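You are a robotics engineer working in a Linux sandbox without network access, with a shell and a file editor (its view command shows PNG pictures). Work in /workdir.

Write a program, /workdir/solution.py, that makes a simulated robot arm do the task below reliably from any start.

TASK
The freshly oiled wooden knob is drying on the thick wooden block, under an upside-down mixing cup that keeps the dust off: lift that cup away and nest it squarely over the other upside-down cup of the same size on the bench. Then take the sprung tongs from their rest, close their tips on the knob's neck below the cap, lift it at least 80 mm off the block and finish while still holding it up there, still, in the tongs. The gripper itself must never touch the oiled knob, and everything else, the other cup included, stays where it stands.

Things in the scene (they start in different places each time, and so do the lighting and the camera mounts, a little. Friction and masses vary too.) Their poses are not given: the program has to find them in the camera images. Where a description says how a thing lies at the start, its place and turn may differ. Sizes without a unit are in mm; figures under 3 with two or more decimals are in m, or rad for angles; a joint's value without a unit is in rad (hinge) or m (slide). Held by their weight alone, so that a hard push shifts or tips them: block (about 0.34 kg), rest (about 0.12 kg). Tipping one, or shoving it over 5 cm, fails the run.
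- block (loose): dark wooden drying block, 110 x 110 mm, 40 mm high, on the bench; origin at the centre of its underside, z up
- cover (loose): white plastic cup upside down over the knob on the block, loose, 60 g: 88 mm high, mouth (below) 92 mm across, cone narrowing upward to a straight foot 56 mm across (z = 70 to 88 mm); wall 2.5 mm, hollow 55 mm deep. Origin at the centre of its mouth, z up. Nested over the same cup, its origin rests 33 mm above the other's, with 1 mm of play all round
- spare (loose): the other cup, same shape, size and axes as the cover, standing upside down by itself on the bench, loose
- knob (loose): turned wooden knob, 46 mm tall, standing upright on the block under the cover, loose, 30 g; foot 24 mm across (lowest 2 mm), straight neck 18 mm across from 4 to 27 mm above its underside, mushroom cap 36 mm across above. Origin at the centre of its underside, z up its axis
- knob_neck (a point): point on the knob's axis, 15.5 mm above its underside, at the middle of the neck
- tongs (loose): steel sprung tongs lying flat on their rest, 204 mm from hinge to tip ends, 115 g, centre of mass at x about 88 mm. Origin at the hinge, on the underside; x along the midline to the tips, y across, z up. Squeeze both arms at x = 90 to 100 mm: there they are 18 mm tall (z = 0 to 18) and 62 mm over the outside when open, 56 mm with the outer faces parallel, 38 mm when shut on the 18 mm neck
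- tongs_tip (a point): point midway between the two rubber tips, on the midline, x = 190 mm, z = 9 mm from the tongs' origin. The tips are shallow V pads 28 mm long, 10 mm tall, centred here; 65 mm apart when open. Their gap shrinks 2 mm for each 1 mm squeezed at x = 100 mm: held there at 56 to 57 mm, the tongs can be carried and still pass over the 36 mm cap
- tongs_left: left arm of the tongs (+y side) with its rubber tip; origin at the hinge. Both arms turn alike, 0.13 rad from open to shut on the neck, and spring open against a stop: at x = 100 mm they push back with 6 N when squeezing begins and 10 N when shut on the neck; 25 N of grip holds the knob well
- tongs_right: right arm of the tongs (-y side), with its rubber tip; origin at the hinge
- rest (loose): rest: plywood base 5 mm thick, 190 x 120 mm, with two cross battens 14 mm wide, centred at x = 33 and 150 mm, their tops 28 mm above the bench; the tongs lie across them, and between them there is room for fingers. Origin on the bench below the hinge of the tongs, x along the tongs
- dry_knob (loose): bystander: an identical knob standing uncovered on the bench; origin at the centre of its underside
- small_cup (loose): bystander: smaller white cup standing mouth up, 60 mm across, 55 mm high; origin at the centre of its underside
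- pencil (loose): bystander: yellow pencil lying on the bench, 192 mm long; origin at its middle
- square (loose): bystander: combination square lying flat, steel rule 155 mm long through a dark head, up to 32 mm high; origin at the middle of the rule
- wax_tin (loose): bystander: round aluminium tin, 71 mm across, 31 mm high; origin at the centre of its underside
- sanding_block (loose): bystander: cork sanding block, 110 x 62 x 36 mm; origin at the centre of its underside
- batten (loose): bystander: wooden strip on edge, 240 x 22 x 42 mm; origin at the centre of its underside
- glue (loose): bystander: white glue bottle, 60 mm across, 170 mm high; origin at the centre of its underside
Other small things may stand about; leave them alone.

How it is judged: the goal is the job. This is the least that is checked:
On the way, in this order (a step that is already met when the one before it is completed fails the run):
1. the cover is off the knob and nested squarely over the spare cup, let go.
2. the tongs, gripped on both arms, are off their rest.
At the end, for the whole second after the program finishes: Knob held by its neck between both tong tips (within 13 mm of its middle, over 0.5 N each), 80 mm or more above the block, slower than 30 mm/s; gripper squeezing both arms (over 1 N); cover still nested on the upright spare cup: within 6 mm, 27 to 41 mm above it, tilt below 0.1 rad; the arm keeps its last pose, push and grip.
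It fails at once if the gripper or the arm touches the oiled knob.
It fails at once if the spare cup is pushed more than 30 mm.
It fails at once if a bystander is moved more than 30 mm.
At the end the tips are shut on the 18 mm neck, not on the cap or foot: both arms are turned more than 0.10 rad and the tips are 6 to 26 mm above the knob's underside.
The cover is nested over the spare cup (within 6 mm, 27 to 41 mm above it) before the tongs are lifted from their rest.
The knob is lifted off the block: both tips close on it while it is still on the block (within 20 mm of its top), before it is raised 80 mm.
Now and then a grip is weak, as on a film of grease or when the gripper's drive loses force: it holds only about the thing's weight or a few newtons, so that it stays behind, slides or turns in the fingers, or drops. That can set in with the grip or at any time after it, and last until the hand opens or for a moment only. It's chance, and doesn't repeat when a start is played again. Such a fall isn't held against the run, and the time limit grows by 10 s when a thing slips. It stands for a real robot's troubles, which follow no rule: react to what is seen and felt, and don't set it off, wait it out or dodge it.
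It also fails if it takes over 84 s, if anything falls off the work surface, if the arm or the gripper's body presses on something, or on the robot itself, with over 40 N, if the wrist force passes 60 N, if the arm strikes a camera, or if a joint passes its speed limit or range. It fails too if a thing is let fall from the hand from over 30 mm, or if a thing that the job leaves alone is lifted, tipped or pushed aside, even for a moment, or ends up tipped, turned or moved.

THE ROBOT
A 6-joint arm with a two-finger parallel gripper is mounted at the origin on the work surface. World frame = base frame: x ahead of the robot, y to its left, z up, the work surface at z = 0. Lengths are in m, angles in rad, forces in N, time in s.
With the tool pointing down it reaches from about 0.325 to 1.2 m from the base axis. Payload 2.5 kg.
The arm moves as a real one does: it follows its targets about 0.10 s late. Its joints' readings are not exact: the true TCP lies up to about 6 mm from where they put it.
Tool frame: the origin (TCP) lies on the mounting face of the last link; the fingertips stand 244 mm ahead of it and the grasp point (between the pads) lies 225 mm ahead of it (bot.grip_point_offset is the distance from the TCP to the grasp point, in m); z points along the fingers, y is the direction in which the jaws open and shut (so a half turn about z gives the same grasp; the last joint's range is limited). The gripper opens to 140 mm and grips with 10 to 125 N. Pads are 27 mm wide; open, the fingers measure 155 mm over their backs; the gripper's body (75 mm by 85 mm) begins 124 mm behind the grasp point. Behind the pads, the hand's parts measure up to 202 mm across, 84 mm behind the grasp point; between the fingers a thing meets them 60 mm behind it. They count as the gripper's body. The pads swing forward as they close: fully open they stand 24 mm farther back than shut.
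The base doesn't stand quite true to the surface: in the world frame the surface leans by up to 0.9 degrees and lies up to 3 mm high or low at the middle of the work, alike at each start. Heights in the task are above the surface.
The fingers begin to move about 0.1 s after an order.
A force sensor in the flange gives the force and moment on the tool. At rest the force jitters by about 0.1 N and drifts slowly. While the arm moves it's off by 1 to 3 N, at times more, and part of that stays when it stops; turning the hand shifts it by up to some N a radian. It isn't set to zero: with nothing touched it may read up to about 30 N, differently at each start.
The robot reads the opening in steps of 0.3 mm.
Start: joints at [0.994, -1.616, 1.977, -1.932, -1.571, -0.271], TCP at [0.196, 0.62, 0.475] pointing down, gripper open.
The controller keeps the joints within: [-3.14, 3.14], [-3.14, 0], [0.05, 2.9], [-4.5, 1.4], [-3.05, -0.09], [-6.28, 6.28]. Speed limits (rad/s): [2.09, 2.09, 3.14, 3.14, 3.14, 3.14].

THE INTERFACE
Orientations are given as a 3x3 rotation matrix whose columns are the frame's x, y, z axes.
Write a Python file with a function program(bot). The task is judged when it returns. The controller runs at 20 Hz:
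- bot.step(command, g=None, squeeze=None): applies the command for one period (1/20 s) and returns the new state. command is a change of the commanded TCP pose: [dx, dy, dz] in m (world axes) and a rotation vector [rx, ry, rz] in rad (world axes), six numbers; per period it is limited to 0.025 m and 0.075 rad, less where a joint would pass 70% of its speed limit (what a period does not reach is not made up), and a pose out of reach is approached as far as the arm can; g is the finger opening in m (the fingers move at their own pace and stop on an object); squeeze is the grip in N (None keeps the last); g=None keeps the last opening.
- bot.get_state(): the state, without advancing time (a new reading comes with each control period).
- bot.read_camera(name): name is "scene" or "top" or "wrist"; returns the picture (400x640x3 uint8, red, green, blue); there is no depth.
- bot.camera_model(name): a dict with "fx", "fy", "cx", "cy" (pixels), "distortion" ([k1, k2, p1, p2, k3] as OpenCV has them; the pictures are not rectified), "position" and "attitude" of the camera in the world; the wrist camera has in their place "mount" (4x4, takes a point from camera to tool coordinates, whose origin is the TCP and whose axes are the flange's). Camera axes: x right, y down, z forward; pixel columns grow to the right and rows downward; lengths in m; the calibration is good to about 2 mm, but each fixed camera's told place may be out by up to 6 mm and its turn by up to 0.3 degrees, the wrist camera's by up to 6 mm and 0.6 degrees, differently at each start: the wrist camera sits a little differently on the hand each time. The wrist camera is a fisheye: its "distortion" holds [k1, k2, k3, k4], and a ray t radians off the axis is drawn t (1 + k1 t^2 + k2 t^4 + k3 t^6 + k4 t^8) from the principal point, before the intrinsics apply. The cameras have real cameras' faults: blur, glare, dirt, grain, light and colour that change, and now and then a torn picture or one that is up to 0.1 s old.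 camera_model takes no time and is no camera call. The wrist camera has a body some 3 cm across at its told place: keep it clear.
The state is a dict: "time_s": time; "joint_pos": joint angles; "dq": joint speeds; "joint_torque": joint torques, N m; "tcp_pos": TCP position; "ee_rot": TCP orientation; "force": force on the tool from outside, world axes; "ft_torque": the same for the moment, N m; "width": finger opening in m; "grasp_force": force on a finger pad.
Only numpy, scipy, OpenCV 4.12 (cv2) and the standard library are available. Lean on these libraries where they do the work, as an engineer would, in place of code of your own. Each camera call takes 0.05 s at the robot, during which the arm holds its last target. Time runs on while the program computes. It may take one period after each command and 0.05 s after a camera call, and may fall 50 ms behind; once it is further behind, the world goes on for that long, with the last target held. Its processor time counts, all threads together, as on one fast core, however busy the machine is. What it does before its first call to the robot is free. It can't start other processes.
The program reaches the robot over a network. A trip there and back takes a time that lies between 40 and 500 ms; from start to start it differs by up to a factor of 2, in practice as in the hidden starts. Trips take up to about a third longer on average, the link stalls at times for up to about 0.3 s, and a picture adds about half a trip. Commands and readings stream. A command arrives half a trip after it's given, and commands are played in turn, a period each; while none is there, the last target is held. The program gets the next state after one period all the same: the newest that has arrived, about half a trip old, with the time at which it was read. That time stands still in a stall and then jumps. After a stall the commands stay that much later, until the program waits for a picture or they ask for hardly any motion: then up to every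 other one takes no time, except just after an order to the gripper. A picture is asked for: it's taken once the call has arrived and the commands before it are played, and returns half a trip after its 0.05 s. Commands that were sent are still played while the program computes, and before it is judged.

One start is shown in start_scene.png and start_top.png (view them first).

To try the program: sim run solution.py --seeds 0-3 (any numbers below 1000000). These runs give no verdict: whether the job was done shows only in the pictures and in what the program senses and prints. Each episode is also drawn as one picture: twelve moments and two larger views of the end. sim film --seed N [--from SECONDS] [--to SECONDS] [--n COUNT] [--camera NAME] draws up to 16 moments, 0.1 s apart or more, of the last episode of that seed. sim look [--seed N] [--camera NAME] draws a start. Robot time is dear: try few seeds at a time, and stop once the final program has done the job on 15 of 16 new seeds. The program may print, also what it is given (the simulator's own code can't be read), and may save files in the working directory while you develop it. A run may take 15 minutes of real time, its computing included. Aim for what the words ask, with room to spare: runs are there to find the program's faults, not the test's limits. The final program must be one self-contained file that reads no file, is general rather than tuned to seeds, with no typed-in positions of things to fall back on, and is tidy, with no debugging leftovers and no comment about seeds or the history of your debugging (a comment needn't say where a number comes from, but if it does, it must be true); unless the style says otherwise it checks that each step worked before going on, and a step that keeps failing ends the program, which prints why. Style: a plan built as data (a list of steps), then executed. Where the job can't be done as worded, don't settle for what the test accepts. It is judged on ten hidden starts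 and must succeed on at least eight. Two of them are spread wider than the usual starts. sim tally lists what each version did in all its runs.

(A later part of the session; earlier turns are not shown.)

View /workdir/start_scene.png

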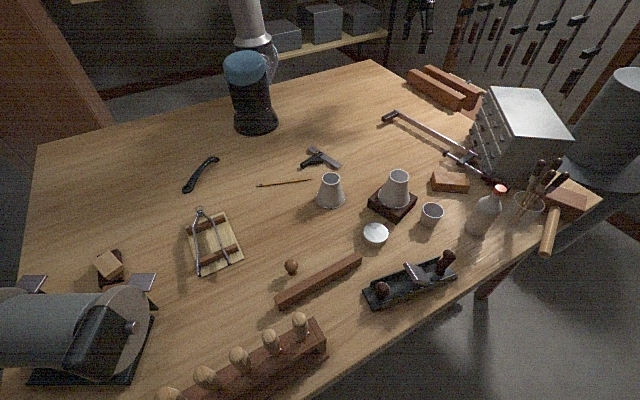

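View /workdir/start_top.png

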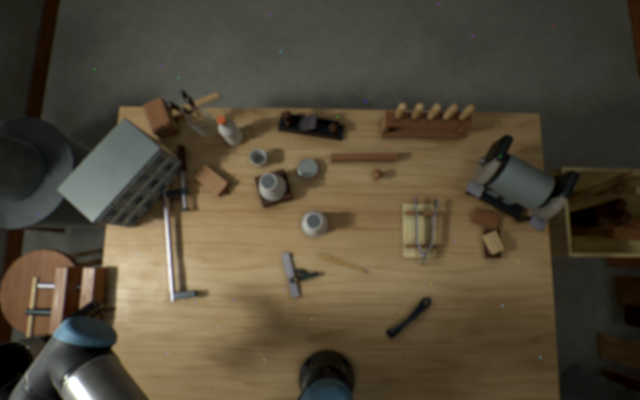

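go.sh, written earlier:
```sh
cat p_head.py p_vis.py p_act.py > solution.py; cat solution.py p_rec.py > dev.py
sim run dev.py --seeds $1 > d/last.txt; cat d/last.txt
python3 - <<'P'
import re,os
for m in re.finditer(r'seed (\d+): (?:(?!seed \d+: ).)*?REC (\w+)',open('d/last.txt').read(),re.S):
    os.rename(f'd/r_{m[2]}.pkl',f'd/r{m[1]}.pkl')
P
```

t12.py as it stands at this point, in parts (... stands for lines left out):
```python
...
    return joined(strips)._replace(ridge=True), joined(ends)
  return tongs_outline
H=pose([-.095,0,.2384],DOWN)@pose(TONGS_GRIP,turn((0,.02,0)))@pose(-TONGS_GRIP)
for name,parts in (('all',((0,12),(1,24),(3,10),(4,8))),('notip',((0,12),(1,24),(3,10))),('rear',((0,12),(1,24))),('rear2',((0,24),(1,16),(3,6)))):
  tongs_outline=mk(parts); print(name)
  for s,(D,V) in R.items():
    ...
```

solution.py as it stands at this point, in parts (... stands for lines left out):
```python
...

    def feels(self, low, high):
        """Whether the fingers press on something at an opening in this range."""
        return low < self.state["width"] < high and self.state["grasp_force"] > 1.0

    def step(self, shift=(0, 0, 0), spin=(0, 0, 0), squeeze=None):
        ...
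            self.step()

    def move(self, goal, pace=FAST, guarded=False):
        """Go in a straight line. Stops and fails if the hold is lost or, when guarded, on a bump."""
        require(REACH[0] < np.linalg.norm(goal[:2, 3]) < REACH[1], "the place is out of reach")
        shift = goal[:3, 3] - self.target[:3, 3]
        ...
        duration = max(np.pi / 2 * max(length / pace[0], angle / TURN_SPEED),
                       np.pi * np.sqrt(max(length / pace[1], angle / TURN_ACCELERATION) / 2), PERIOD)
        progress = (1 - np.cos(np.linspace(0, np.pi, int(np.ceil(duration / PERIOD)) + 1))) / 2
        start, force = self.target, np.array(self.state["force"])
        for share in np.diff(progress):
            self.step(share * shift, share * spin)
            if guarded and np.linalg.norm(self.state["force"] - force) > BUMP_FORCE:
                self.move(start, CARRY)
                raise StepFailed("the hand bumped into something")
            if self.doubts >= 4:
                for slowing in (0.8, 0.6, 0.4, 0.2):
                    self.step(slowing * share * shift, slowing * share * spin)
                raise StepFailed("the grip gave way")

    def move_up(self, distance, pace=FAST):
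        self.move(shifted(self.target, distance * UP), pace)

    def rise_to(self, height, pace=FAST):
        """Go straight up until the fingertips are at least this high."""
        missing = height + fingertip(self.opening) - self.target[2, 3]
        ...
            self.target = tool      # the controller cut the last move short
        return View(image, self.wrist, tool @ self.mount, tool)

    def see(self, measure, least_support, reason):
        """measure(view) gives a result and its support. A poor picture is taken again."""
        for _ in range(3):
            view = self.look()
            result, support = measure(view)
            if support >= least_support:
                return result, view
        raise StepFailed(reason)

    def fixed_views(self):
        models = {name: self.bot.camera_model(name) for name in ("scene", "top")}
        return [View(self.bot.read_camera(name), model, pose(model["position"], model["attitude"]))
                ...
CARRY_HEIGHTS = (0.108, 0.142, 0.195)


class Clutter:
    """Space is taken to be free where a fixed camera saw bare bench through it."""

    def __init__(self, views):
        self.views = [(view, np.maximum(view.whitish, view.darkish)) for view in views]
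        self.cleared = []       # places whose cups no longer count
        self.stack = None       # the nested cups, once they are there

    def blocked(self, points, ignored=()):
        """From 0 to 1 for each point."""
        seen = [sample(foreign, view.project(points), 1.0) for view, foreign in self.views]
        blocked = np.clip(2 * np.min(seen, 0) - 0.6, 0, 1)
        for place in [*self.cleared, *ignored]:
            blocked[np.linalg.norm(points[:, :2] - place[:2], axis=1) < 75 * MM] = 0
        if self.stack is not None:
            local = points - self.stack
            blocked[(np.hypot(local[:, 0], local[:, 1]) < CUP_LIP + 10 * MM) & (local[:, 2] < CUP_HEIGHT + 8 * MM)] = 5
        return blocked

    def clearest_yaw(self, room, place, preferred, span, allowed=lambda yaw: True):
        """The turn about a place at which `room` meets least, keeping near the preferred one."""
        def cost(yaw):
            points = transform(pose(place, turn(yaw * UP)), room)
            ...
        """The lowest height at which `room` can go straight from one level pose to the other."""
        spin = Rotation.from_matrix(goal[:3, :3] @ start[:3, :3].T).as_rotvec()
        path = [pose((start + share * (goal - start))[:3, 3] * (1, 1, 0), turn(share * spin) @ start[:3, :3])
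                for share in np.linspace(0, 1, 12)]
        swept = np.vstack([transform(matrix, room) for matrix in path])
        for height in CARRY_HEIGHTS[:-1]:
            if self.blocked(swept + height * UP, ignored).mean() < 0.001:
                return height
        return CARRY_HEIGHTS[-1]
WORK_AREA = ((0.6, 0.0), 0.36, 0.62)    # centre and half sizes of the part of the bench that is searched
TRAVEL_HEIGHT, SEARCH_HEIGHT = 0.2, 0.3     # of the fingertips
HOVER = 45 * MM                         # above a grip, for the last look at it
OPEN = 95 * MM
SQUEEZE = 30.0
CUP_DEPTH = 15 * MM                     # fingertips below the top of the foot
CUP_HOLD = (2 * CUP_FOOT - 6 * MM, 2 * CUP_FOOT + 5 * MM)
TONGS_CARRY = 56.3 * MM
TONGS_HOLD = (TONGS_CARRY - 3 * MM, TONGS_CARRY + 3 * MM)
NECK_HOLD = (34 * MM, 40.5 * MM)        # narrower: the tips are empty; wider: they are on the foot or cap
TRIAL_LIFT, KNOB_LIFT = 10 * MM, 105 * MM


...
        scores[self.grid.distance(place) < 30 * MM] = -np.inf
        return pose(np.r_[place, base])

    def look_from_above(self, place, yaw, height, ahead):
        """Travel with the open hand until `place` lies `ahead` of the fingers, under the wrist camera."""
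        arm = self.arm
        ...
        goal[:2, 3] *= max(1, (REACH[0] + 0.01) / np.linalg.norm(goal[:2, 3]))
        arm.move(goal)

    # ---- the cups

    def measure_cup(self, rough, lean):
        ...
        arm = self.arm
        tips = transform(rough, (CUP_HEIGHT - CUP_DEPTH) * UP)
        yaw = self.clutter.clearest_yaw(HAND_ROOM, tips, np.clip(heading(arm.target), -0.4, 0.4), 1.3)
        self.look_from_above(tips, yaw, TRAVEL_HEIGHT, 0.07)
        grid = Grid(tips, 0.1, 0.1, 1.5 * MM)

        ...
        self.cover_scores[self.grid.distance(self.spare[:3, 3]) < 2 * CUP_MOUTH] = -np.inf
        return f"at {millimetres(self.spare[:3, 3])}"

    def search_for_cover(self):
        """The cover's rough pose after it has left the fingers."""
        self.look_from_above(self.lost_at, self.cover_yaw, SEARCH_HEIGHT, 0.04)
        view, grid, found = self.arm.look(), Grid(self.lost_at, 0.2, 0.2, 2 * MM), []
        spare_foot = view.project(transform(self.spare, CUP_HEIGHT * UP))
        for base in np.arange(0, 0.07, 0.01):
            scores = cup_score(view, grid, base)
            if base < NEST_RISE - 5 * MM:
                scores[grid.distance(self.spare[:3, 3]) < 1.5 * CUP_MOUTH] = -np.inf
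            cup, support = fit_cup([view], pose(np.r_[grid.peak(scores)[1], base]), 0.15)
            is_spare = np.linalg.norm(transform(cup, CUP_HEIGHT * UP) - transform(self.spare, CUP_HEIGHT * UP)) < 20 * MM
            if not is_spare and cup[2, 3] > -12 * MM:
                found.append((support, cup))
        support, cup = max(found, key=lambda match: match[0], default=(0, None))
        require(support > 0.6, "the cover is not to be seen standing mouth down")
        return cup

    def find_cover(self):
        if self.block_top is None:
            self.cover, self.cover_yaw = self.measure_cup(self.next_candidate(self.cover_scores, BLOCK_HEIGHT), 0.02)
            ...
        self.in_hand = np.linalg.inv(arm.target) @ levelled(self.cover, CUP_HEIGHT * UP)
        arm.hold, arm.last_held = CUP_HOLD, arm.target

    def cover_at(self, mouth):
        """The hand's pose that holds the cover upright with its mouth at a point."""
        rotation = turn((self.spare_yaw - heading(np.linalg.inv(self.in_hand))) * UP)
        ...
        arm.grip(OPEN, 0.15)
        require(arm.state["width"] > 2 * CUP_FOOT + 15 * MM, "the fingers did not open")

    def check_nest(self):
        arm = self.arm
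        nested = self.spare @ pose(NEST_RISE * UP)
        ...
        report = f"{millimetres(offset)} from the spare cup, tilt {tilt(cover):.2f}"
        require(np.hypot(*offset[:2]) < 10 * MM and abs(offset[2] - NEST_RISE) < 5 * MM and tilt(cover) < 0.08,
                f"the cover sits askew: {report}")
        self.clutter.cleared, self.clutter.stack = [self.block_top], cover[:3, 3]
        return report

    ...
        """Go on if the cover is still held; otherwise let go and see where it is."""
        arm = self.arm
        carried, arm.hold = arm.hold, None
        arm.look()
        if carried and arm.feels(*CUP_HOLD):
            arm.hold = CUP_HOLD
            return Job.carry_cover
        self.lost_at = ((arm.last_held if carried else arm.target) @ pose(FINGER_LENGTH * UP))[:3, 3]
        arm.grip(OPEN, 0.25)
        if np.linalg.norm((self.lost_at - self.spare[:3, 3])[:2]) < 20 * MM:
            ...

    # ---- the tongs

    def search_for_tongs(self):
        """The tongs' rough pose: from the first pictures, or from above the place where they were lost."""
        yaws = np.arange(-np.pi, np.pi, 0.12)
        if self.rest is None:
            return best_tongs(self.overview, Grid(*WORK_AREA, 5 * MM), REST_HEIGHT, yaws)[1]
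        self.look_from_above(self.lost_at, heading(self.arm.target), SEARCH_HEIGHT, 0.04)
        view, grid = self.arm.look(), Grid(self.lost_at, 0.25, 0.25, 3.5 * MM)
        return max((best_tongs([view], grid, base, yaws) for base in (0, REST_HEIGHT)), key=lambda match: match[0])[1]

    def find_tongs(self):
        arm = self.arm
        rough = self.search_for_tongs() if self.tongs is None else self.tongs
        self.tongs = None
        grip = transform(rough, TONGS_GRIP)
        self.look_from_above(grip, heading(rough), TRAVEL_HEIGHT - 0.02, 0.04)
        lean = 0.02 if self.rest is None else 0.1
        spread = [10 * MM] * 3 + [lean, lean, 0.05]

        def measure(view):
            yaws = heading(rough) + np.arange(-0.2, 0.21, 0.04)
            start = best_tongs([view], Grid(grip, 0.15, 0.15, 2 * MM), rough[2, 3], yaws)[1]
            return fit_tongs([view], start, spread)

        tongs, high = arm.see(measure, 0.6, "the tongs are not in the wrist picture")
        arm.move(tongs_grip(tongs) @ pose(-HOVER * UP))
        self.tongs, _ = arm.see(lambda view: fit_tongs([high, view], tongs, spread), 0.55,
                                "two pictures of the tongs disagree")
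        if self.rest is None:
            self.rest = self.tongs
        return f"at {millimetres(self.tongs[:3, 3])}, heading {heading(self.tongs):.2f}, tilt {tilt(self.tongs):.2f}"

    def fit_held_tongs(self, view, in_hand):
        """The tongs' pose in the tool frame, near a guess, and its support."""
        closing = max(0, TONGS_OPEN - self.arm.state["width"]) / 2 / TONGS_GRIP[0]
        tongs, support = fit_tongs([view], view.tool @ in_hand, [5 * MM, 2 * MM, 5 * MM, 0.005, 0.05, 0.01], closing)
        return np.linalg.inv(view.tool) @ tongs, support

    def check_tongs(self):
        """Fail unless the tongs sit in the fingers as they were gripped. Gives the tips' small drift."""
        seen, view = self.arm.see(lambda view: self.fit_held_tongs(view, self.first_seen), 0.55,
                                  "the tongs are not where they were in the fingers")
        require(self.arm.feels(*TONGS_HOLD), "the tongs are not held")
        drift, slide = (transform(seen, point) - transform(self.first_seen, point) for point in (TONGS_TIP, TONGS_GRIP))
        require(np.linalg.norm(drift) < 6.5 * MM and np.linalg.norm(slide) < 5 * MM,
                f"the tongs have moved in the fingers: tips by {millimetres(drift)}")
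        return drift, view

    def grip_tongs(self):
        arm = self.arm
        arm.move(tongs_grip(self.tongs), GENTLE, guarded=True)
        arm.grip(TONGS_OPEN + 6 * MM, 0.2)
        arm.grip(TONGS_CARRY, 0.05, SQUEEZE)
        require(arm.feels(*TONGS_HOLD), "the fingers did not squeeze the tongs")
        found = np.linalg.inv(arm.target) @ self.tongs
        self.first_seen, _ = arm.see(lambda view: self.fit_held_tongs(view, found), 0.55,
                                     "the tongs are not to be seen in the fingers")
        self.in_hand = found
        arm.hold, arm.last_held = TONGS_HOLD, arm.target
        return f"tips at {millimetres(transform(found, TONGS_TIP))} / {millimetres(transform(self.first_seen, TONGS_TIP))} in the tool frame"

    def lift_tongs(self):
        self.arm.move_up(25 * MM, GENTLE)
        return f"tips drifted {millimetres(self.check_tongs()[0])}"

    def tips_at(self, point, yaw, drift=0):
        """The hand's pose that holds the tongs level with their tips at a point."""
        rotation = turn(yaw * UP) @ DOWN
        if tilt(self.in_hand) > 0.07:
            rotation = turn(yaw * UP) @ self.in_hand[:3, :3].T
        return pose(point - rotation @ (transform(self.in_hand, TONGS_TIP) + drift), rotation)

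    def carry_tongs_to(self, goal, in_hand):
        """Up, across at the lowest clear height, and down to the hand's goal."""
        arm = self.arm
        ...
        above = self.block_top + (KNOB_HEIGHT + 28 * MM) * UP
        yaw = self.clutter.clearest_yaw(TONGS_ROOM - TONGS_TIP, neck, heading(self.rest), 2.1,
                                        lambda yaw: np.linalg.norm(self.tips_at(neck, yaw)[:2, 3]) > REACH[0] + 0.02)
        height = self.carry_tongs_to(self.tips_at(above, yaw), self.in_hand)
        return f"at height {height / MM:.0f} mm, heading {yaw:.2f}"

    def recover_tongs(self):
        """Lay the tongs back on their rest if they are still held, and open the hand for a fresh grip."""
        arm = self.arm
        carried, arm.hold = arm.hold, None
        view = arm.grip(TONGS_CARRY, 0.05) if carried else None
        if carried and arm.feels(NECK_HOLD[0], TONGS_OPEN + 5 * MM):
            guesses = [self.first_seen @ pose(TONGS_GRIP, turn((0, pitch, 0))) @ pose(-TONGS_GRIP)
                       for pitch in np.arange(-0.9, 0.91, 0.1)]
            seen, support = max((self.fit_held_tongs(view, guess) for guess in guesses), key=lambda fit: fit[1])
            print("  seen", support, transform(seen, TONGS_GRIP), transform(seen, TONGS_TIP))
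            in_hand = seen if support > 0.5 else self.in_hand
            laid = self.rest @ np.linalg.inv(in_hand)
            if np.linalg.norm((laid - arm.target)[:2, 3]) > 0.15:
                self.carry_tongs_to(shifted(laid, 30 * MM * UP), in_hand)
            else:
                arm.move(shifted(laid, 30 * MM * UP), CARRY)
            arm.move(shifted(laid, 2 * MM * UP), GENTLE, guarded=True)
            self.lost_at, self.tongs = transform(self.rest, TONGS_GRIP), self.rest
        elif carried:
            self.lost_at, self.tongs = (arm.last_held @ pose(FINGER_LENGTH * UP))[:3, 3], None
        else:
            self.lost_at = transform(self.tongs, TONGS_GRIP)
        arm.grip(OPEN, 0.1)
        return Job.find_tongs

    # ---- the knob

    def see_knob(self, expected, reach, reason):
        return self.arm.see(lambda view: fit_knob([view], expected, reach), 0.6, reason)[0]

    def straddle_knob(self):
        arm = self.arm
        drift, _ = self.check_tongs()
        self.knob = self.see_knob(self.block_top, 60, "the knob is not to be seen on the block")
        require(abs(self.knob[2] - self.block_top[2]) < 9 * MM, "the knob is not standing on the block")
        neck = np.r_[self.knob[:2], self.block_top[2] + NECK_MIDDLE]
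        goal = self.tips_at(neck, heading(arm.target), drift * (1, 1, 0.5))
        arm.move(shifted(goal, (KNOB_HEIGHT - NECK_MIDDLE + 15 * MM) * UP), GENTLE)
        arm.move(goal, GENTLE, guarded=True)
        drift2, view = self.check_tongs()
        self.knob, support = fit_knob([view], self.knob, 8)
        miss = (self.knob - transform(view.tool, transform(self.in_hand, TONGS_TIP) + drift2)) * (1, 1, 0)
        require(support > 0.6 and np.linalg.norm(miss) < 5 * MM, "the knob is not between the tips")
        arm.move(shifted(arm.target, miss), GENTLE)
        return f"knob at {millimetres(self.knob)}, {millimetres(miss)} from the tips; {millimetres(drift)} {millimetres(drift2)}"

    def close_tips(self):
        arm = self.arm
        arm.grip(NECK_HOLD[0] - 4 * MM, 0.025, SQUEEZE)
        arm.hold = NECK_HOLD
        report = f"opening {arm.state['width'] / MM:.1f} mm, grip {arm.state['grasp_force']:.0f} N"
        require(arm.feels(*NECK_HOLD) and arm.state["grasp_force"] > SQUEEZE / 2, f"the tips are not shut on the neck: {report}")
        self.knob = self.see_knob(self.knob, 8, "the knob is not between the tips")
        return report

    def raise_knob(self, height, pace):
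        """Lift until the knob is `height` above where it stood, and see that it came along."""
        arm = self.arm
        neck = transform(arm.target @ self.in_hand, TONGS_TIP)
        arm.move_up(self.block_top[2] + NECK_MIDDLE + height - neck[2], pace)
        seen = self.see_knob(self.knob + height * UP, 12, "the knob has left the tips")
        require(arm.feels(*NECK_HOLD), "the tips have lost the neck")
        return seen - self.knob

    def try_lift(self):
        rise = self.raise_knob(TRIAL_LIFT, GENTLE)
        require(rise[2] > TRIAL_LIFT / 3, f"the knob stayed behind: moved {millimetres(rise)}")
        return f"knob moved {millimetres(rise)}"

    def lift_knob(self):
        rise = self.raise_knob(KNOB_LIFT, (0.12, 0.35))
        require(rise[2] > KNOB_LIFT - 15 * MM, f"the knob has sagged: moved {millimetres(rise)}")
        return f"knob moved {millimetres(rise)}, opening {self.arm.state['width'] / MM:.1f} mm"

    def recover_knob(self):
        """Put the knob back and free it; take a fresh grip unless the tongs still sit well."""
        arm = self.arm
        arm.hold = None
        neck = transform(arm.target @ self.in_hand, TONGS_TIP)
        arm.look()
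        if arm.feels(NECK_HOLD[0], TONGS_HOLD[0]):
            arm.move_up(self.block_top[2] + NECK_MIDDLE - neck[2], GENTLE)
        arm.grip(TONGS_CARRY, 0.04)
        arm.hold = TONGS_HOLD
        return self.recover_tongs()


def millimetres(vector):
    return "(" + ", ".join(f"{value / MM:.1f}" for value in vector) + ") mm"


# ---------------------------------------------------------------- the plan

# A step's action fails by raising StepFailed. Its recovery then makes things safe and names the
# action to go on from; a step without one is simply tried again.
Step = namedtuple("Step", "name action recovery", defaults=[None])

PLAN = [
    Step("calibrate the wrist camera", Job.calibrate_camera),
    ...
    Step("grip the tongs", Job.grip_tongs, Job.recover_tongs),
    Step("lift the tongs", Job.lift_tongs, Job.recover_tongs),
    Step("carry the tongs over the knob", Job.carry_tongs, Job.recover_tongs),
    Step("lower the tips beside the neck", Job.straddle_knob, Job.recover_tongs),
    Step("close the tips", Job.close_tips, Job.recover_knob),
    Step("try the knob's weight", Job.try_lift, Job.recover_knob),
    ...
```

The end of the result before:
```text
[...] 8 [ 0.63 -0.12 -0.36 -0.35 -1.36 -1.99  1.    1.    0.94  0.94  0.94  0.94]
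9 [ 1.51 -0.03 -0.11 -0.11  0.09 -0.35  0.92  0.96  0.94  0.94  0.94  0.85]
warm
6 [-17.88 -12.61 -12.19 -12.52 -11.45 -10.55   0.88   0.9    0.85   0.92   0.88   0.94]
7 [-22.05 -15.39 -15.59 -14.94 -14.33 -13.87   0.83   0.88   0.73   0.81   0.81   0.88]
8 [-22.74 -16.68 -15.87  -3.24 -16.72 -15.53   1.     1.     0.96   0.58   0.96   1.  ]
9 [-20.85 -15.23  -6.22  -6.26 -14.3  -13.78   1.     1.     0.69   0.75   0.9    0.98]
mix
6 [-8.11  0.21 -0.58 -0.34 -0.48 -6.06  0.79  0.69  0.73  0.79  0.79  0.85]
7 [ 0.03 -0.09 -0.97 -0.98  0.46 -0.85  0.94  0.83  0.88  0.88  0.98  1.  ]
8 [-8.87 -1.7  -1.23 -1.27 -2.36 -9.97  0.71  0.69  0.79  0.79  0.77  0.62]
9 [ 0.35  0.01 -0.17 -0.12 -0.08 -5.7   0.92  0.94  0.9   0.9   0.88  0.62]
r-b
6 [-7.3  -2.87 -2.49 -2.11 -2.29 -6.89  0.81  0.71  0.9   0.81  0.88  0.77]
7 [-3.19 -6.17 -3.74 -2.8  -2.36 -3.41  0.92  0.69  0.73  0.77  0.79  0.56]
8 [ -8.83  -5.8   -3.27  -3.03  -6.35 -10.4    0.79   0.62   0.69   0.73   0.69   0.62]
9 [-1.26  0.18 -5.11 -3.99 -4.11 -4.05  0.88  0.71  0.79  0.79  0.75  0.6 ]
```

```bash
cd /workdir; cat > t13.py <<'E'
exec(open('t12.py').read().split("for name,parts")[0])
for name,parts,sp in (('all',((0,12),(1,24),(3,10),(4,8)),[1e-5,2*MM,1e-5,.005,.05,.01]),('all xfree',((0,12),(1,24),(3,10),(4,8)),[5e-3,2*MM,1e-5,.005,.05,.01]),('notip',((0,16),(1,24),(3,10)),[1e-5,2*MM,1e-5,.005,.05,.01])):
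  tongs_outline=mk(parts); print(name)
  for s,(D,V) in R.items():
    out=[]; ref=None
    for v in V:
        if v.tool is not None and v.st['width']<.057 and v.st['time_s']>22:
            c=(.062-v.st['width'])/.19
            if ref is None: ref=np.linalg.inv(v.tool)@fit_tongs([v],v.tool@H,[5*MM,2*MM,5*MM,.005,.05,.01],c)[0]
            P,su=fit_tongs([v],v.tool@pose(UP*(fingertip(v.st['width'])-fingertip(.0563)))@ref,sp,c); Q=np.linalg.inv(v.tool)@P
            out.append([(transform(Q,TONGS_TIP)-transform(ref,TONGS_TIP))[2]*1e3,su])
    out=np.array(out); print(s,out[:,0],out[:,1].min().round(2))
E
python3 t13.py
```

```text
all
6 [-0.04  0.29  0.46 -0.86 -0.98 -1.32  4.33  5.1   6.49  6.25] 0.57
7 [ 0.01 -0.02 -0.12 -0.74 -0.81 -1.14  6.62  6.72  9.19  8.19] 0.58
8 [-0.07 -0.19 -0.49  0.13 -0.07 -0.55  7.52  7.73  8.72  9.03] 0.56
9 [-0.03 -0.09 -1.3  -1.81 -1.86 -1.6   5.14  4.84  6.08  5.7 ] 0.62
all xfree
6 [-0.01 -0.02 -0.2  -1.43 -1.23 -0.36 -1.44 -1.18  0.86  1.18] 0.75
7 [ 0.02 -0.09 -0.07 -0.19 -0.13  0.14  1.37  1.25  0.93  3.14] 0.68
8 [-0.15 -0.31 -0.76  0.06  0.46  0.07  1.52  1.19  3.11  4.12] 0.7
9 [-0.27 -0.21 -2.31 -1.51 -1.67 -0.59  0.93  1.    0.07  1.47] 0.77
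notip
6 [-0.01  0.2   0.08 -1.1  -1.29 -1.61  5.5   5.59  6.5   5.95] 0.64
7 [ 0.04 -0.05 -0.3  -1.09 -1.07 -1.46  6.97  6.91  9.15  8.29] 0.65
8 [-0.15 -0.18 -0.6   0.08 -0.03 -0.58  7.76  8.02  8.82  9.35] 0.7
9 [-0.05 -0.03 -0.56 -1.19 -1.26 -1.31  6.23  5.85  6.82  6.51] 0.69
```

```bash
cd /workdir; python3 - <<'E'
import pickle,numpy as np
D=pickle.load(open('d/r6.pkl','rb'))
print(sorted(set(round(st['grasp_force'],2) for c,g,st in D['log'] if st['width']>.07))[-5:])
print([(round(st['width']*1e3,1),round(st['grasp_force'],1)) for c,g,st in D['log'] if 27.5<st['time_s']<34][::4])
s=open('p_act.py').read()
def rep(a,b):
    global s
    assert s.count(a)==1,(s.count(a),a); s=s.replace(a,b)
def sect(a,b,new):
    global s
    i=s.index(a); j=s.index(b,i); s=s[:i]+new+s[j:]
rep('self.state["grasp_force"] > 1.0','self.state["grasp_force"] > 0.1')
sect('        start, force = self.target','    def move_up','''        start, force = self.target, np.array(self.state["force"])
        path = start[:3, 3] + progress[:, None] * shift
        radius = np.linalg.norm(path[:, :2], axis=1, keepdims=True)
        path[:, :2] *= np.maximum(1, min(REACH[0] + 0.03, radius[0, 0], radius[-1, 0]) / radius)
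        for stride, share in zip(np.diff(path, axis=0), np.diff(progress)):
            self.step(stride, share * spin)
            if guarded and np.linalg.norm(self.state["force"] - force) > BUMP_FORCE:
                self.move(start, CARRY)
                raise StepFailed("the hand bumped into something")
            if self.doubts >= 4:
                for slowing in (0.8, 0.6, 0.4, 0.2):
                    self.step(slowing * stride, slowing * share * spin)
                raise StepFailed("the grip gave way")

''')
rep('"""Go in a straight line. Stops and fails if the hold is lost or, when guarded, on a bump."""','"""Go straight, but for skirting the base. Fails if the hold is lost or, when guarded, on a bump."""')
sect('    def see(self','    def fixed_views','''    def see(self, measure, least_support, reason, view=None):
        """measure(view) gives a result and its support. A poor picture is taken again."""
        for _ in range(3):
            view = view or self.look()
            result, support = measure(view)
            if support >= least_support:
                return result, view
            view = None
        raise StepFailed(reason)

''')
sect('class Clutter','    def clearest_yaw','''class Clutter:
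    """Things stand on the bench: space is free above any point through which a fixed camera saw bare wood."""

    def __init__(self, views):
        self.views = [(view, np.maximum(view.whitish, view.darkish)) for view in views]
        self.cleared = []       # places whose things are accounted for in other ways
        self.stack = None       # the cover's mouth, once it is nested

    def blocked(self, points, ignored=()):
        """From 0 to 1 for each point, and far more close to the nested cups."""
        column = np.stack([points * (1, 1, share) for share in (0.35, 0.65, 1)])
        seen = [sample(foreign, view.project(column), 1.0) for view, foreign in self.views]
        blocked = np.clip(2 * np.min(seen, (0, 1)) - 0.6, 0, 1)
        for place in [*self.cleared, *ignored]:
            blocked[np.linalg.norm(points[:, :2] - place[:2], axis=1) < 75 * MM] = 0
        if self.stack is not None:
            local = points - self.stack
            blocked[(np.hypot(local[:, 0], local[:, 1]) < CUP_LIP + 10 * MM) & (local[:, 2] < CUP_HEIGHT + 8 * MM)] = 5
        return blocked

''')
rep("ignored).mean() < 0.001:","ignored).sum() < 3:")
rep("for share in np.linspace(0, 1, 12)]","for share in np.linspace(0, 1, 10)]")
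rep("TRIAL_LIFT, KNOB_LIFT = 10 * MM, 105 * MM","TRIAL_LIFT, KNOB_LIFT, LEAST_LIFT = 10 * MM, 110 * MM, 92 * MM")
sect('    def look_from_above','    # ---- the cups','''    def hover_over(self, place, yaw, height, ahead, opening=OPEN):
        """Travel with the open hand until `place` lies `ahead` of the fingers, under the wrist camera."""
        arm = self.arm
        arm.rise_to(TRAVEL_HEIGHT - 0.02)
        arm.opening = opening
        goal = hand_pose(np.r_[place[:2], height], yaw, opening) @ pose((-ahead, 0, 0))
        goal[:2, 3] *= max(1, (REACH[0] + 0.01) / np.linalg.norm(goal[:2, 3]))
        arm.move(goal)

    def search_view(self):
        """A wide picture of the place where something left the fingers."""
        self.hover_over(self.lost_at, heading(self.arm.target), SEARCH_HEIGHT, 0.04, WIDE_OPEN)
        return self.arm.look()

''')
s=s.replace("self.look_from_above(tips","self.hover_over(tips").replace("OPEN = 95 * MM\n","OPEN, WIDE_OPEN = 95 * MM, 135 * MM\n")
sect('    def search_for_cover','    def find_cover','''    def search_for_cover(self):
        """The cover's rough pose after it has left the fingers."""
        view, grid, found = self.search_view(), Grid(self.lost_at, 0.2, 0.2, 2 * MM), []
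        for base in np.arange(0, 0.07, 0.012):
            scores = cup_score(view, grid, base)
            if base < NEST_RISE - 5 * MM:
                scores[grid.distance(self.spare[:3, 3]) < 1.5 * CUP_MOUTH] = -np.inf
            cup, support = fit_cup([view], pose(np.r_[grid.peak(scores)[1], base]), 0.15)
            if np.linalg.norm(transform(cup - self.spare, CUP_HEIGHT * UP)) > 20 * MM and cup[2, 3] > -12 * MM:
                found.append((support, cup))
        support, cup = max(found, key=lambda match: match[0], default=(0, None))
        require(support > 0.6, "the cover is not to be seen standing mouth down")
        return cup

''')
sect('    def cover_at','    def check_nest','''    def cover_over_spare(self, height):
        """The hand's pose that holds the cover upright on the spare cup's axis, its mouth at this height."""
        axis = transform(self.spare, (NEST_RISE + CUP_HEIGHT) * UP)[:2]
        rotation = turn((self.spare_yaw - heading(np.linalg.inv(self.in_hand))) * UP)
        return pose(np.r_[axis, self.spare[2, 3] + height], rotation) @ np.linalg.inv(self.in_hand)

    def fit_held_cover(self, view):
        return fit_cup([view], view.tool @ self.in_hand, 0.05)

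    def carry_cover(self):
        arm = self.arm
        mouth, spare = (arm.target @ self.in_hand)[:3, 3], self.spare[:3, 3]
        height = self.clutter.carry_height(CUP_ROOM, pose(mouth), pose(spare), [self.block_top, spare])
        arm.move_up(max(0, max(spare[2], self.block_top[2] - BLOCK_HEIGHT) + height - mouth[2]), (0.15, 0.5))
        arm.move(self.cover_over_spare(height), CARRY)
        arm.move(self.cover_over_spare(CARRY_HEIGHTS[0]), CARRY)
        cover, view = arm.see(self.fit_held_cover, 0.5, "the cover is not to be seen in the fingers")
        require(arm.feels(*CUP_HOLD), "the cover has left the fingers")
        seen = np.linalg.inv(view.tool) @ levelled(cover, CUP_HEIGHT * UP)
        change = np.linalg.norm((seen - self.in_hand)[:3, 3])
        if change > 3 * MM:
            self.in_hand = seen
            arm.move(self.cover_over_spare(CARRY_HEIGHTS[0]), GENTLE)
        return f"at height {height / MM:.0f} mm, shifted {change / MM:.1f} mm in the fingers"

    def nest_cover(self):
        arm = self.arm
        arm.move(self.cover_over_spare(NEST_RISE + 2.5 * MM), GENTLE, guarded=True)
        arm.wait(0.2)
        arm.grip(OPEN, 0.15)
        require(arm.state["width"] > 2 * CUP_FOOT + 15 * MM, "the fingers did not open")

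''')
rep('''        arm.look()
        if carried and arm.feels(*CUP_HOLD):
''','''        arm.look()
        if carried and arm.feels(*CUP_HOLD):
''')
sect('    def search_for_tongs','    def tips_at','''    def search_for_tongs(self):
        """The tongs' rough pose: from above the place where they were lost, or else from the fixed cameras."""
        if self.lost_at is None:
            views, grid = self.overview or self.arm.fixed_views(), Grid(*WORK_AREA, 5 * MM)
        else:
            views, grid = [self.search_view()], Grid(self.lost_at, 0.25, 0.25, 3.5 * MM)
        self.overview = self.lost_at = None
        bases = [REST_HEIGHT] if self.rest is None else [0, REST_HEIGHT]
        matches = [best_tongs(views, grid, base, np.arange(-np.pi, np.pi, 0.12)) for base in bases]
        return max(matches, key=lambda match: match[0])[1]

    def find_tongs(self):
        arm = self.arm
        rough, self.tongs = self.search_for_tongs() if self.tongs is None else self.tongs, None
        grip = transform(rough, TONGS_GRIP)
        self.hover_over(grip, heading(rough), TRAVEL_HEIGHT - 0.02, 0.04)
        spread = [10 * MM] * 3 + ([0.005, 0.02] if self.rest is None else [0.02, 0.1]) + [0.05]

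        def measure(view):
            yaws = heading(rough) + np.arange(-0.2, 0.21, 0.04)
            start = best_tongs([view], Grid(grip, 0.15, 0.15, 2 * MM), rough[2, 3], yaws)[1]
            return fit_tongs([view], start, spread)

        tongs, high = arm.see(measure, 0.6, "the tongs are not in the wrist picture")
        arm.move(tongs_grip(tongs) @ pose(-HOVER * UP))
        self.tongs, _ = arm.see(lambda view: fit_tongs([high, view], tongs, spread), 0.55,
                                "two pictures of the tongs disagree")
        if self.rest is None:
            self.rest = self.tongs
            self.clutter.cleared += [transform(self.rest, TONGS_TIP * share) for share in (0.1, 0.5, 0.9)]
        return f"at {millimetres(self.tongs[:3, 3])}, heading {heading(self.tongs):.2f}, tilt {tilt(self.tongs):.2f}"

    def fit_held_tongs(self, view, guess, sink=5 * MM):
        """The tongs' pose in the tool frame and its support. With no `sink`, any sagging shows as pitch."""
        closing = max(0, TONGS_OPEN - self.arm.state["width"]) / 2 / TONGS_GRIP[0]
        tongs, support = fit_tongs([view], view.tool @ guess, [5 * MM, 2 * MM, sink, 0.005, 0.05, 0.01], closing)
        return np.linalg.inv(view.tool) @ tongs, support

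    def check_tongs(self):
        """Fail unless the tongs sit in the fingers as they were gripped. Gives the tips' small drift."""
        def measure(view):
            seen, support = self.fit_held_tongs(view, self.first_seen, 0)
            drift = transform(seen - self.first_seen, TONGS_TIP)
            return drift, support * (np.linalg.norm(drift) < 4.5 * MM)

        drift, view = self.arm.see(measure, 0.55, "the tongs have moved in the fingers", tries=2)
        require(self.arm.feels(*TONGS_HOLD), "the tongs are not held")
        return drift, view

    def grip_tongs(self):
        arm = self.arm
        arm.opening = TONGS_OPEN + 20 * MM
        arm.move(tongs_grip(self.tongs), GENTLE, guarded=True)
        view = arm.grip(TONGS_CARRY, 0.04, SQUEEZE)
        require(arm.feels(*TONGS_HOLD), "the fingers did not squeeze the tongs")
        found = np.linalg.inv(arm.target) @ self.tongs
        self.first_seen, _ = arm.see(lambda view: self.fit_held_tongs(view, found, 1 * MM), 0.55,
                                     "the tongs are not to be seen in the fingers", view)
        # The pads centre and square the tongs; their height and pitch stay as measured from two pictures.
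        grip, tip = (transform(found, point) for point in (TONGS_GRIP, TONGS_TIP))
        pitch = np.arcsin((tip[2] - grip[2] + TONGS_TIP[2]) / (TONGS_TIP - TONGS_GRIP)[0])
        self.in_hand = pose(grip * (1, 0, 1), DOWN @ turn((0, pitch, 0))) @ pose(-TONGS_GRIP)
        arm.hold, arm.last_held = TONGS_HOLD, arm.target
        return f"tips at {millimetres(transform(self.in_hand, TONGS_TIP))} in the tool frame"

    def lift_tongs(self):
        self.arm.move_up(25 * MM, GENTLE)
        return f"tips drifted {millimetres(self.check_tongs()[0])}"

''')
rep("reason, view=None):","reason, view=None, tries=3):"); rep("        for _ in range(3):\n            view = view or","        for _ in range(tries):\n            view = view or")
sect('    def tips_at','    def carry_tongs_to','''    def tips_at(self, point, yaw):
        """The hand's pose that holds the tongs level with their tips at a point."""
        rotation = turn(yaw * UP) @ (self.in_hand[:3, :3].T if tilt(self.in_hand) > 0.07 else DOWN)
        return pose(point - rotation @ transform(self.in_hand, TONGS_TIP), rotation)

''')
sect('        height = self.carry_tongs_to(self.tips_at','def millimetres','''        height = self.carry_tongs_to(self.tips_at(above, yaw), self.in_hand)
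        return f"at height {height / MM:.0f} mm, heading {yaw:.2f}, tips drifted {millimetres(self.check_tongs()[0])}"

    def lay_back_tongs(self, view):
        """Return the tongs to their rest, allowing for how they now hang in the fingers."""
        arm = self.arm
        guesses = [self.first_seen @ pose(TONGS_GRIP - sink * UP, turn((0, pitch, 0))) @ pose(-TONGS_GRIP)
                   for pitch in np.arange(-0.75, 0.76, 0.15) for sink in (0, 9 * MM)]
        seen, support = max((self.fit_held_tongs(view, guess) for guess in guesses), key=lambda fit: fit[1])
        in_hand = seen if support > 0.5 else self.in_hand
        laid = self.rest @ np.linalg.inv(in_hand)
        if np.linalg.norm(transform(arm.target @ in_hand - self.rest, TONGS_GRIP)[:2]) > 30 * MM:
            self.carry_tongs_to(shifted(laid, 25 * MM * UP), in_hand)
        arm.move(shifted(laid, 2 * MM * UP), GENTLE, guarded=True)

    def recover_tongs(self):
        """Lay the tongs back if they are still held, and open the hand for a fresh grip."""
        arm = self.arm
        if arm.hold:
            view = arm.grip(TONGS_CARRY, 0.05)
            if arm.feels(NECK_HOLD[0], TONGS_OPEN + 5 * MM):
                self.lay_back_tongs(view)
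                arm.last_held = arm.target
            self.lost_at, self.tongs = transform(arm.last_held, FINGER_LENGTH * UP), None
        arm.grip(OPEN, 0.1)
        return Job.find_tongs

    # ---- the knob

    def see_knob(self, expected, reach, reason, view=None):
        return self.arm.see(lambda view: fit_knob([view], expected, reach), 0.55, reason, view)[0]

    def tips(self):
        return transform(self.arm.target @ self.in_hand, TONGS_TIP)

    def find_knob(self):
        self.knob = self.see_knob(self.block_top, 80, "the knob is not to be seen on the block")
        require(abs(self.knob[2] - self.block_top[2]) < 10 * MM, "the knob is not standing on the block")
        return f"at {millimetres(self.knob)}"

    def straddle_knob(self):
        arm = self.arm
        neck = np.r_[self.knob[:2], self.block_top[2] + NECK_MIDDLE]
        goal = shifted(arm.target, neck - self.tips())
        arm.move(shifted(goal, (KNOB_HEIGHT - NECK_MIDDLE + 18 * MM) * UP), GENTLE)
        arm.move(goal, GENTLE, guarded=True)
        drift, view = self.check_tongs()
        self.knob = self.see_knob(self.knob, 8, "the knob is not between the tips", view)
        miss = (self.knob - self.tips() - view.tool[:3, :3] @ drift) * (1, 1, 0)
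        require(np.linalg.norm(miss) < 6 * MM, "the knob is not between the tips")
        arm.move(shifted(arm.target, miss), GENTLE)
        return f"knob {millimetres(miss)} from the tips"

    def close_tips(self):
        arm = self.arm
        view = arm.grip(NECK_HOLD[0] - 4 * MM, 0.025, SQUEEZE)
        arm.hold = NECK_HOLD
        report = f"opening {arm.state['width'] / MM:.1f} mm, grip {arm.state['grasp_force']:.0f} N"
        require(arm.feels(*NECK_HOLD) and arm.state["grasp_force"] > SQUEEZE / 2,
                f"the tips are not shut on the neck: {report}")
        self.knob = self.see_knob(self.knob, 8, "the knob is not between the tips", view)
        return report

    def raise_knob(self, height, pace):
        """Bring the tips `height` above the standing knob's neck, and give how far the knob is seen to have come."""
        arm = self.arm
        arm.move_up(self.block_top[2] + NECK_MIDDLE + height - self.tips()[2], pace)
        seen = self.see_knob(self.knob + height * UP, 12, "the knob has left the tips")
        require(arm.feels(*NECK_HOLD), "the tips have lost the neck")
        return seen - self.knob

    def try_lift(self):
        rise = self.raise_knob(TRIAL_LIFT, GENTLE)
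        require(rise[2] > TRIAL_LIFT / 3, f"the knob stayed behind: it moved {millimetres(rise)}")
        return f"knob moved {millimetres(rise)}"

    def lift_knob(self):
        rise = self.raise_knob(KNOB_LIFT, (0.12, 0.35))
        if rise[2] < LEAST_LIFT + 5 * MM:       # the tongs have sagged: make up for it
            rise = self.raise_knob(min(2 * KNOB_LIFT - rise[2], 1.5 * KNOB_LIFT), GENTLE)
        require(rise[2] > LEAST_LIFT, f"the knob keeps sagging: it moved {millimetres(rise)}")
        return f"knob moved {millimetres(rise)}, opening {self.arm.state['width'] / MM:.1f} mm"

    def recover_knob(self):
        """Stand the knob on the block again if the tips still have it, free it, and take a fresh grip."""
        arm = self.arm
        arm.hold = None
        view = arm.look()
        if arm.feels(NECK_HOLD[0], TONGS_HOLD[0]):
            height = self.tips()[2] - NECK_MIDDLE - self.block_top[2]
            knob, support = fit_knob([view], self.knob + height * UP, 20)
            if support > 0.55:
                height = min(height, knob[2] - self.knob[2] + 2 * MM)
            arm.move_up(-max(0, height), GENTLE)
        arm.grip(TONGS_CARRY, 0.04)
        arm.hold = TONGS_HOLD
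        return self.recover_tongs()


''')
rep('''    Step("lower the tips beside''','''    Step("find the knob", Job.find_knob),
    Step("lower the tips beside''')
rep("self.clutter.cleared, self.clutter.stack = [self.block_top], cover[:3, 3]","self.clutter.cleared, self.clutter.stack, self.lost_at = [self.block_top], cover[:3, 3], None")
rep("((arm.last_held if carried else arm.target) @ pose(FINGER_LENGTH * UP))[:3, 3]","transform(arm.last_held if carried else arm.target, FINGER_LENGTH * UP)")
open('p_act.py','w').write(s)
E
bash go.sh 10-15 | grep -v "done$"
```

```text
[0.0]
[(68.1, 0.0), (63.3, 0.0), (56.5, 7.7), (56.5, 7.7), (56.5, 7.7), (56.5, 7.7), (56.5, 7.7), (56.5, 6.9), (56.5, 6.9), (56.5, 6.9), (56.5, 6.9), (56.5, 6.9), (56.5, 6.9), (56.5, 6.9), (56.5, 6.9), (56.5, 6.9), (56.5, 6.9), (56.5, 6.9), (56.5, 6.9), (56.5, 6.9), (56.5, 6.9), (56.5, 6.9), (56.5, 6.9), (56.5, 6.9), (56.5, 6.9), (56.5, 6.9), (56.5, 6.9), (56.5, 6.9), (56.5, 6.9)]
seed 10: ran (39.03 s, 0.92 s of it while the program computed)
  peaks (forces smoothed over 0.04 s; joint_speed as a share of its limit): {'wrist_N': 10.62, 'joint_speed': 0.54}
  printed:
      5.4 s  find the spare cup: at (481.4, 252.2, 1.8) mm
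      8.9 s  find the cover: at (653.8, -85.3, 46.2) mm, tilt 0.02
     15.2 s  carry the cover over the spare cup: at height 142 mm, shifted 0.9 mm in the fingers
     19.0 s  check the nest: (-0.3, 0.4, 32.0) mm from the spare cup, tilt 0.02
     23.4 s  find the tongs: at (371.2, -249.4, 30.8) mm, heading -0.63, tilt 0.00
     25.7 s  grip the tongs: tips at (95.0, 0.0, 229.6) mm in the tool frame
     26.9 s  lift the tongs: tips drifted (0.3, 0.4, 0.3) mm
     29.8 s  carry the tongs over the knob: at height 108 mm, heading -0.48, tips drifted (0.7, -0.1, 1.2) mm
     30.5 s  find the knob: at (654.5, -85.1, 48.8) mm
     32.7 s  lower the tips beside the neck: knob (-0.8, 0.6, -0.0) mm from the tips
     34.6 s  close the tips: opening 37.3 mm, grip 29 N
     35.7 s  try the knob's weight: knob moved (0.1, -0.1, 8.8) mm
     37.7 s  lift the knob: knob moved (0.2, -0.1, 108.2) mm, opening 37.3 mm
    Done: the knob is held up in the tongs.
    REC 0aea79
seed 11: ran (41.28 s, 0.89 s of it while the program computed)
  peaks (forces smoothed over 0.04 s; joint_speed as a share of its limit): {'wrist_N': 8.59, 'joint_speed': 0.56}
  printed:
      6.0 s  find the spare cup: at (559.0, 332.9, 0.6) mm
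      9.3 s  find the cover: at (465.9, 50.4, 43.5) mm, tilt 0.02
     16.1 s  carry the cover over the spare cup: at height 195 mm, shifted 1.7 mm in the fingers
     19.9 s  check the nest: (-0.1, 0.3, 32.4) mm from the spare cup, tilt 0.02
     25.0 s  find the tongs: at (293.3, -332.7, 31.4) mm, heading -0.38, tilt 0.02
     27.2 s  grip the tongs: tips at (95.1, 0.0, 231.0) mm in the tool frame
     28.5 s  lift the tongs: tips drifted (-0.2, -0.1, -0.9) mm
     32.2 s  carry the tongs over the knob: at height 108 mm, heading -0.38, tips drifted (0.1, -0.1, 0.2) mm
     32.9 s  find the knob: at (468.3, 52.4, 44.0) mm
     35.1 s  lower the tips beside the neck: knob (-0.1, 0.8, -0.0) mm from the tips
     36.9 s  close the tips: opening 37.6 mm, grip 29 N
     37.9 s  try the knob's weight: knob moved (0.1, 0.0, 8.7) mm
     39.9 s  lift the knob: knob moved (-0.0, -0.1, 109.1) mm, opening 37.6 mm
    Done: the knob is held up in the tongs.
    REC 55daad
seed 12: ran (40.02 s, 0.97 s of it while the program computed)
  peaks (forces smoothed over 0.04 s; joint_speed as a share of its limit): {'wrist_N': 6.48, 'joint_speed': 0.48}
  printed:
      5.5 s  find the spare cup: at (673.9, 203.5, 2.6) mm
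      8.8 s  find the cover: at (469.0, 372.1, 40.7) mm, tilt 0.01
     13.8 s  carry the cover over the spare cup: at height 108 mm, shifted 1.7 mm in the fingers
     17.5 s  check the nest: (-0.7, 0.3, 32.9) mm from the spare cup, tilt 0.01
     22.1 s  find the tongs: at (323.0, -328.0, 34.6) mm, heading -0.05, tilt 0.03
     24.4 s  grip the tongs: tips at (95.2, 0.0, 232.1) mm in the tool frame
     25.6 s  lift the tongs: tips drifted (0.3, -0.3, 0.3) mm
     30.8 s  carry the tongs over the knob: at height 108 mm, heading 0.10, tips drifted (0.5, -0.2, 0.4) mm
     31.4 s  find the knob: at (472.4, 370.2, 43.2) mm
     33.6 s  lower the tips beside the neck: knob (-0.4, 0.2, -0.0) mm from the tips
     35.4 s  close the tips: opening 37.3 mm, grip 29 N
     36.6 s  try the knob's weight: knob moved (-0.1, 0.1, 9.4) mm
     38.7 s  lift the knob: knob moved (-0.3, 0.1, 109.2) mm, opening 37.3 mm
    Done: the knob is held up in the tongs.
    REC ffe6cc
seed 13: ran (39.98 s, 0.99 s of it while the program computed)
  peaks (forces smoothed over 0.04 s; joint_speed as a share of its limit): {'wrist_N': 9.37, 'joint_speed': 0.55}
  printed:
      5.7 s  find the spare cup: at (551.6, 34.7, 3.3) mm
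      8.8 s  find the cover: at (523.9, 262.5, 42.3) mm, tilt 0.02
     14.3 s  carry the cover over the spare cup: at height 142 mm, shifted 1.8 mm in the fingers
     18.0 s  check the nest: (-0.4, 0.7, 32.9) mm from the spare cup, tilt 0.02
     22.0 s  find the tongs: at (360.6, -246.9, 31.3) mm, heading -0.43, tilt 0.01
     24.4 s  grip the tongs: tips at (95.1, 0.0, 230.2) mm in the tool frame
     25.6 s  lift the tongs: tips drifted (-0.2, 0.1, -0.8) mm
     31.1 s  carry the tongs over the knob: at height 195 mm, heading -0.43, tips drifted (0.5, 0.3, 0.6) mm
     31.7 s  find the knob: at (525.6, 260.1, 44.7) mm
     33.9 s  lower the tips beside the neck: knob (-0.7, 1.0, -0.0) mm from the tips
     35.7 s  close the tips: opening 37.3 mm, grip 29 N
     36.7 s  try the knob's weight: knob moved (0.1, -0.0, 8.9) mm
     38.6 s  lift the knob: knob moved (0.1, -0.0, 108.9) mm, opening 37.3 mm
    Done: the knob is held up in the tongs.
    REC 027d74
seed 14: ran (39.09 s, 0.93 s of it while the program computed)
  peaks (forces smoothed over 0.04 s; joint_speed as a share of its limit): {'wrist_N': 8.28, 'joint_speed': 0.62}
  printed:
      5.8 s  find the spare cup: at (524.3, -56.9, 3.4) mm
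      8.7 s  find the cover: at (586.6, 215.4, 42.7) mm, tilt 0.01
     14.5 s  carry the cover over the spare cup: at height 142 mm, shifted 1.2 mm in the fingers
     18.2 s  check the nest: (-0.0, 0.5, 33.9) mm from the spare cup, tilt 0.02
     21.9 s  find the tongs: at (391.4, -229.7, 32.7) mm, heading -0.16, tilt 0.02
     24.2 s  grip the tongs: tips at (95.1, 0.0, 230.9) mm in the tool frame
     25.3 s  lift the tongs: tips drifted (-0.1, 0.3, -0.5) mm
     30.3 s  carry the tongs over the knob: at height 195 mm, heading -0.16, tips drifted (0.3, 0.4, 0.4) mm
     30.9 s  find the knob: at (585.6, 218.2, 44.7) mm
     33.0 s  lower the tips beside the neck: knob (-0.3, 0.6, -0.0) mm from the tips
     34.8 s  close the tips: opening 37.3 mm, grip 29 N
     35.8 s  try the knob's weight: knob moved (0.1, 0.1, 9.2) mm
     37.8 s  lift the knob: knob moved (0.1, 0.0, 108.8) mm, opening 37.3 mm
    Done: the knob is held up in the tongs.
    REC 54f6bb
seed 15: ran (44.97 s, 0.97 s of it while the program computed)
  peaks (forces smoothed over 0.04 s; joint_speed as a share of its limit): {'wrist_N': 6.95, 'joint_speed': 0.52}
  printed:
      5.2 s  find the spare cup: at (480.4, 190.4, 0.5) mm
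      8.3 s  find the cover: at (589.2, -34.5, 44.6) mm, tilt 0.02
     10.5 s  grip the cover: FAILED, the grip is weak
     16.2 s  find the cover: at (589.4, -34.8, 44.7) mm, tilt 0.02
     21.1 s  carry the cover over the spare cup: at height 108 mm, shifted 1.1 mm in the fingers
     24.8 s  check the nest: (-0.5, 0.2, 34.0) mm from the spare cup, tilt 0.02
     29.2 s  find the tongs: at (358.7, -334.6, 35.1) mm, heading -0.39, tilt 0.05
     31.5 s  grip the tongs: tips at (95.2, 0.0, 232.1) mm in the tool frame
     32.7 s  lift the tongs: tips drifted (-0.2, -0.1, -0.5) mm
     36.0 s  carry the tongs over the knob: at height 108 mm, heading -0.24, tips drifted (0.1, -0.2, 0.2) mm
     36.7 s  find the knob: at (592.1, -29.2, 47.5) mm
     38.9 s  lower the tips beside the neck: knob (0.7, 1.0, -0.0) mm from the tips
     40.6 s  close the tips: opening 37.6 mm, grip 29 N
     41.6 s  try the knob's weight: knob moved (0.2, 0.1, 8.2) mm
     43.6 s  lift the knob: knob moved (0.2, 0.0, 107.8) mm, opening 37.6 mm
    Done: the knob is held up in the tongs.
    REC b96629
seed 10 drawn, picture: /workdir/pics/film_29_10.png
seed 11 drawn, picture: /workdir/pics/film_29_11.png
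seed 12 drawn, picture: /workdir/pics/film_29_12.png
seed 13 drawn, picture: /workdir/pics/film_29_13.png
seed 14 drawn, picture: /workdir/pics/film_29_14.png
seed 15 drawn, picture: /workdir/pics/film_29_15.png
6 run
```

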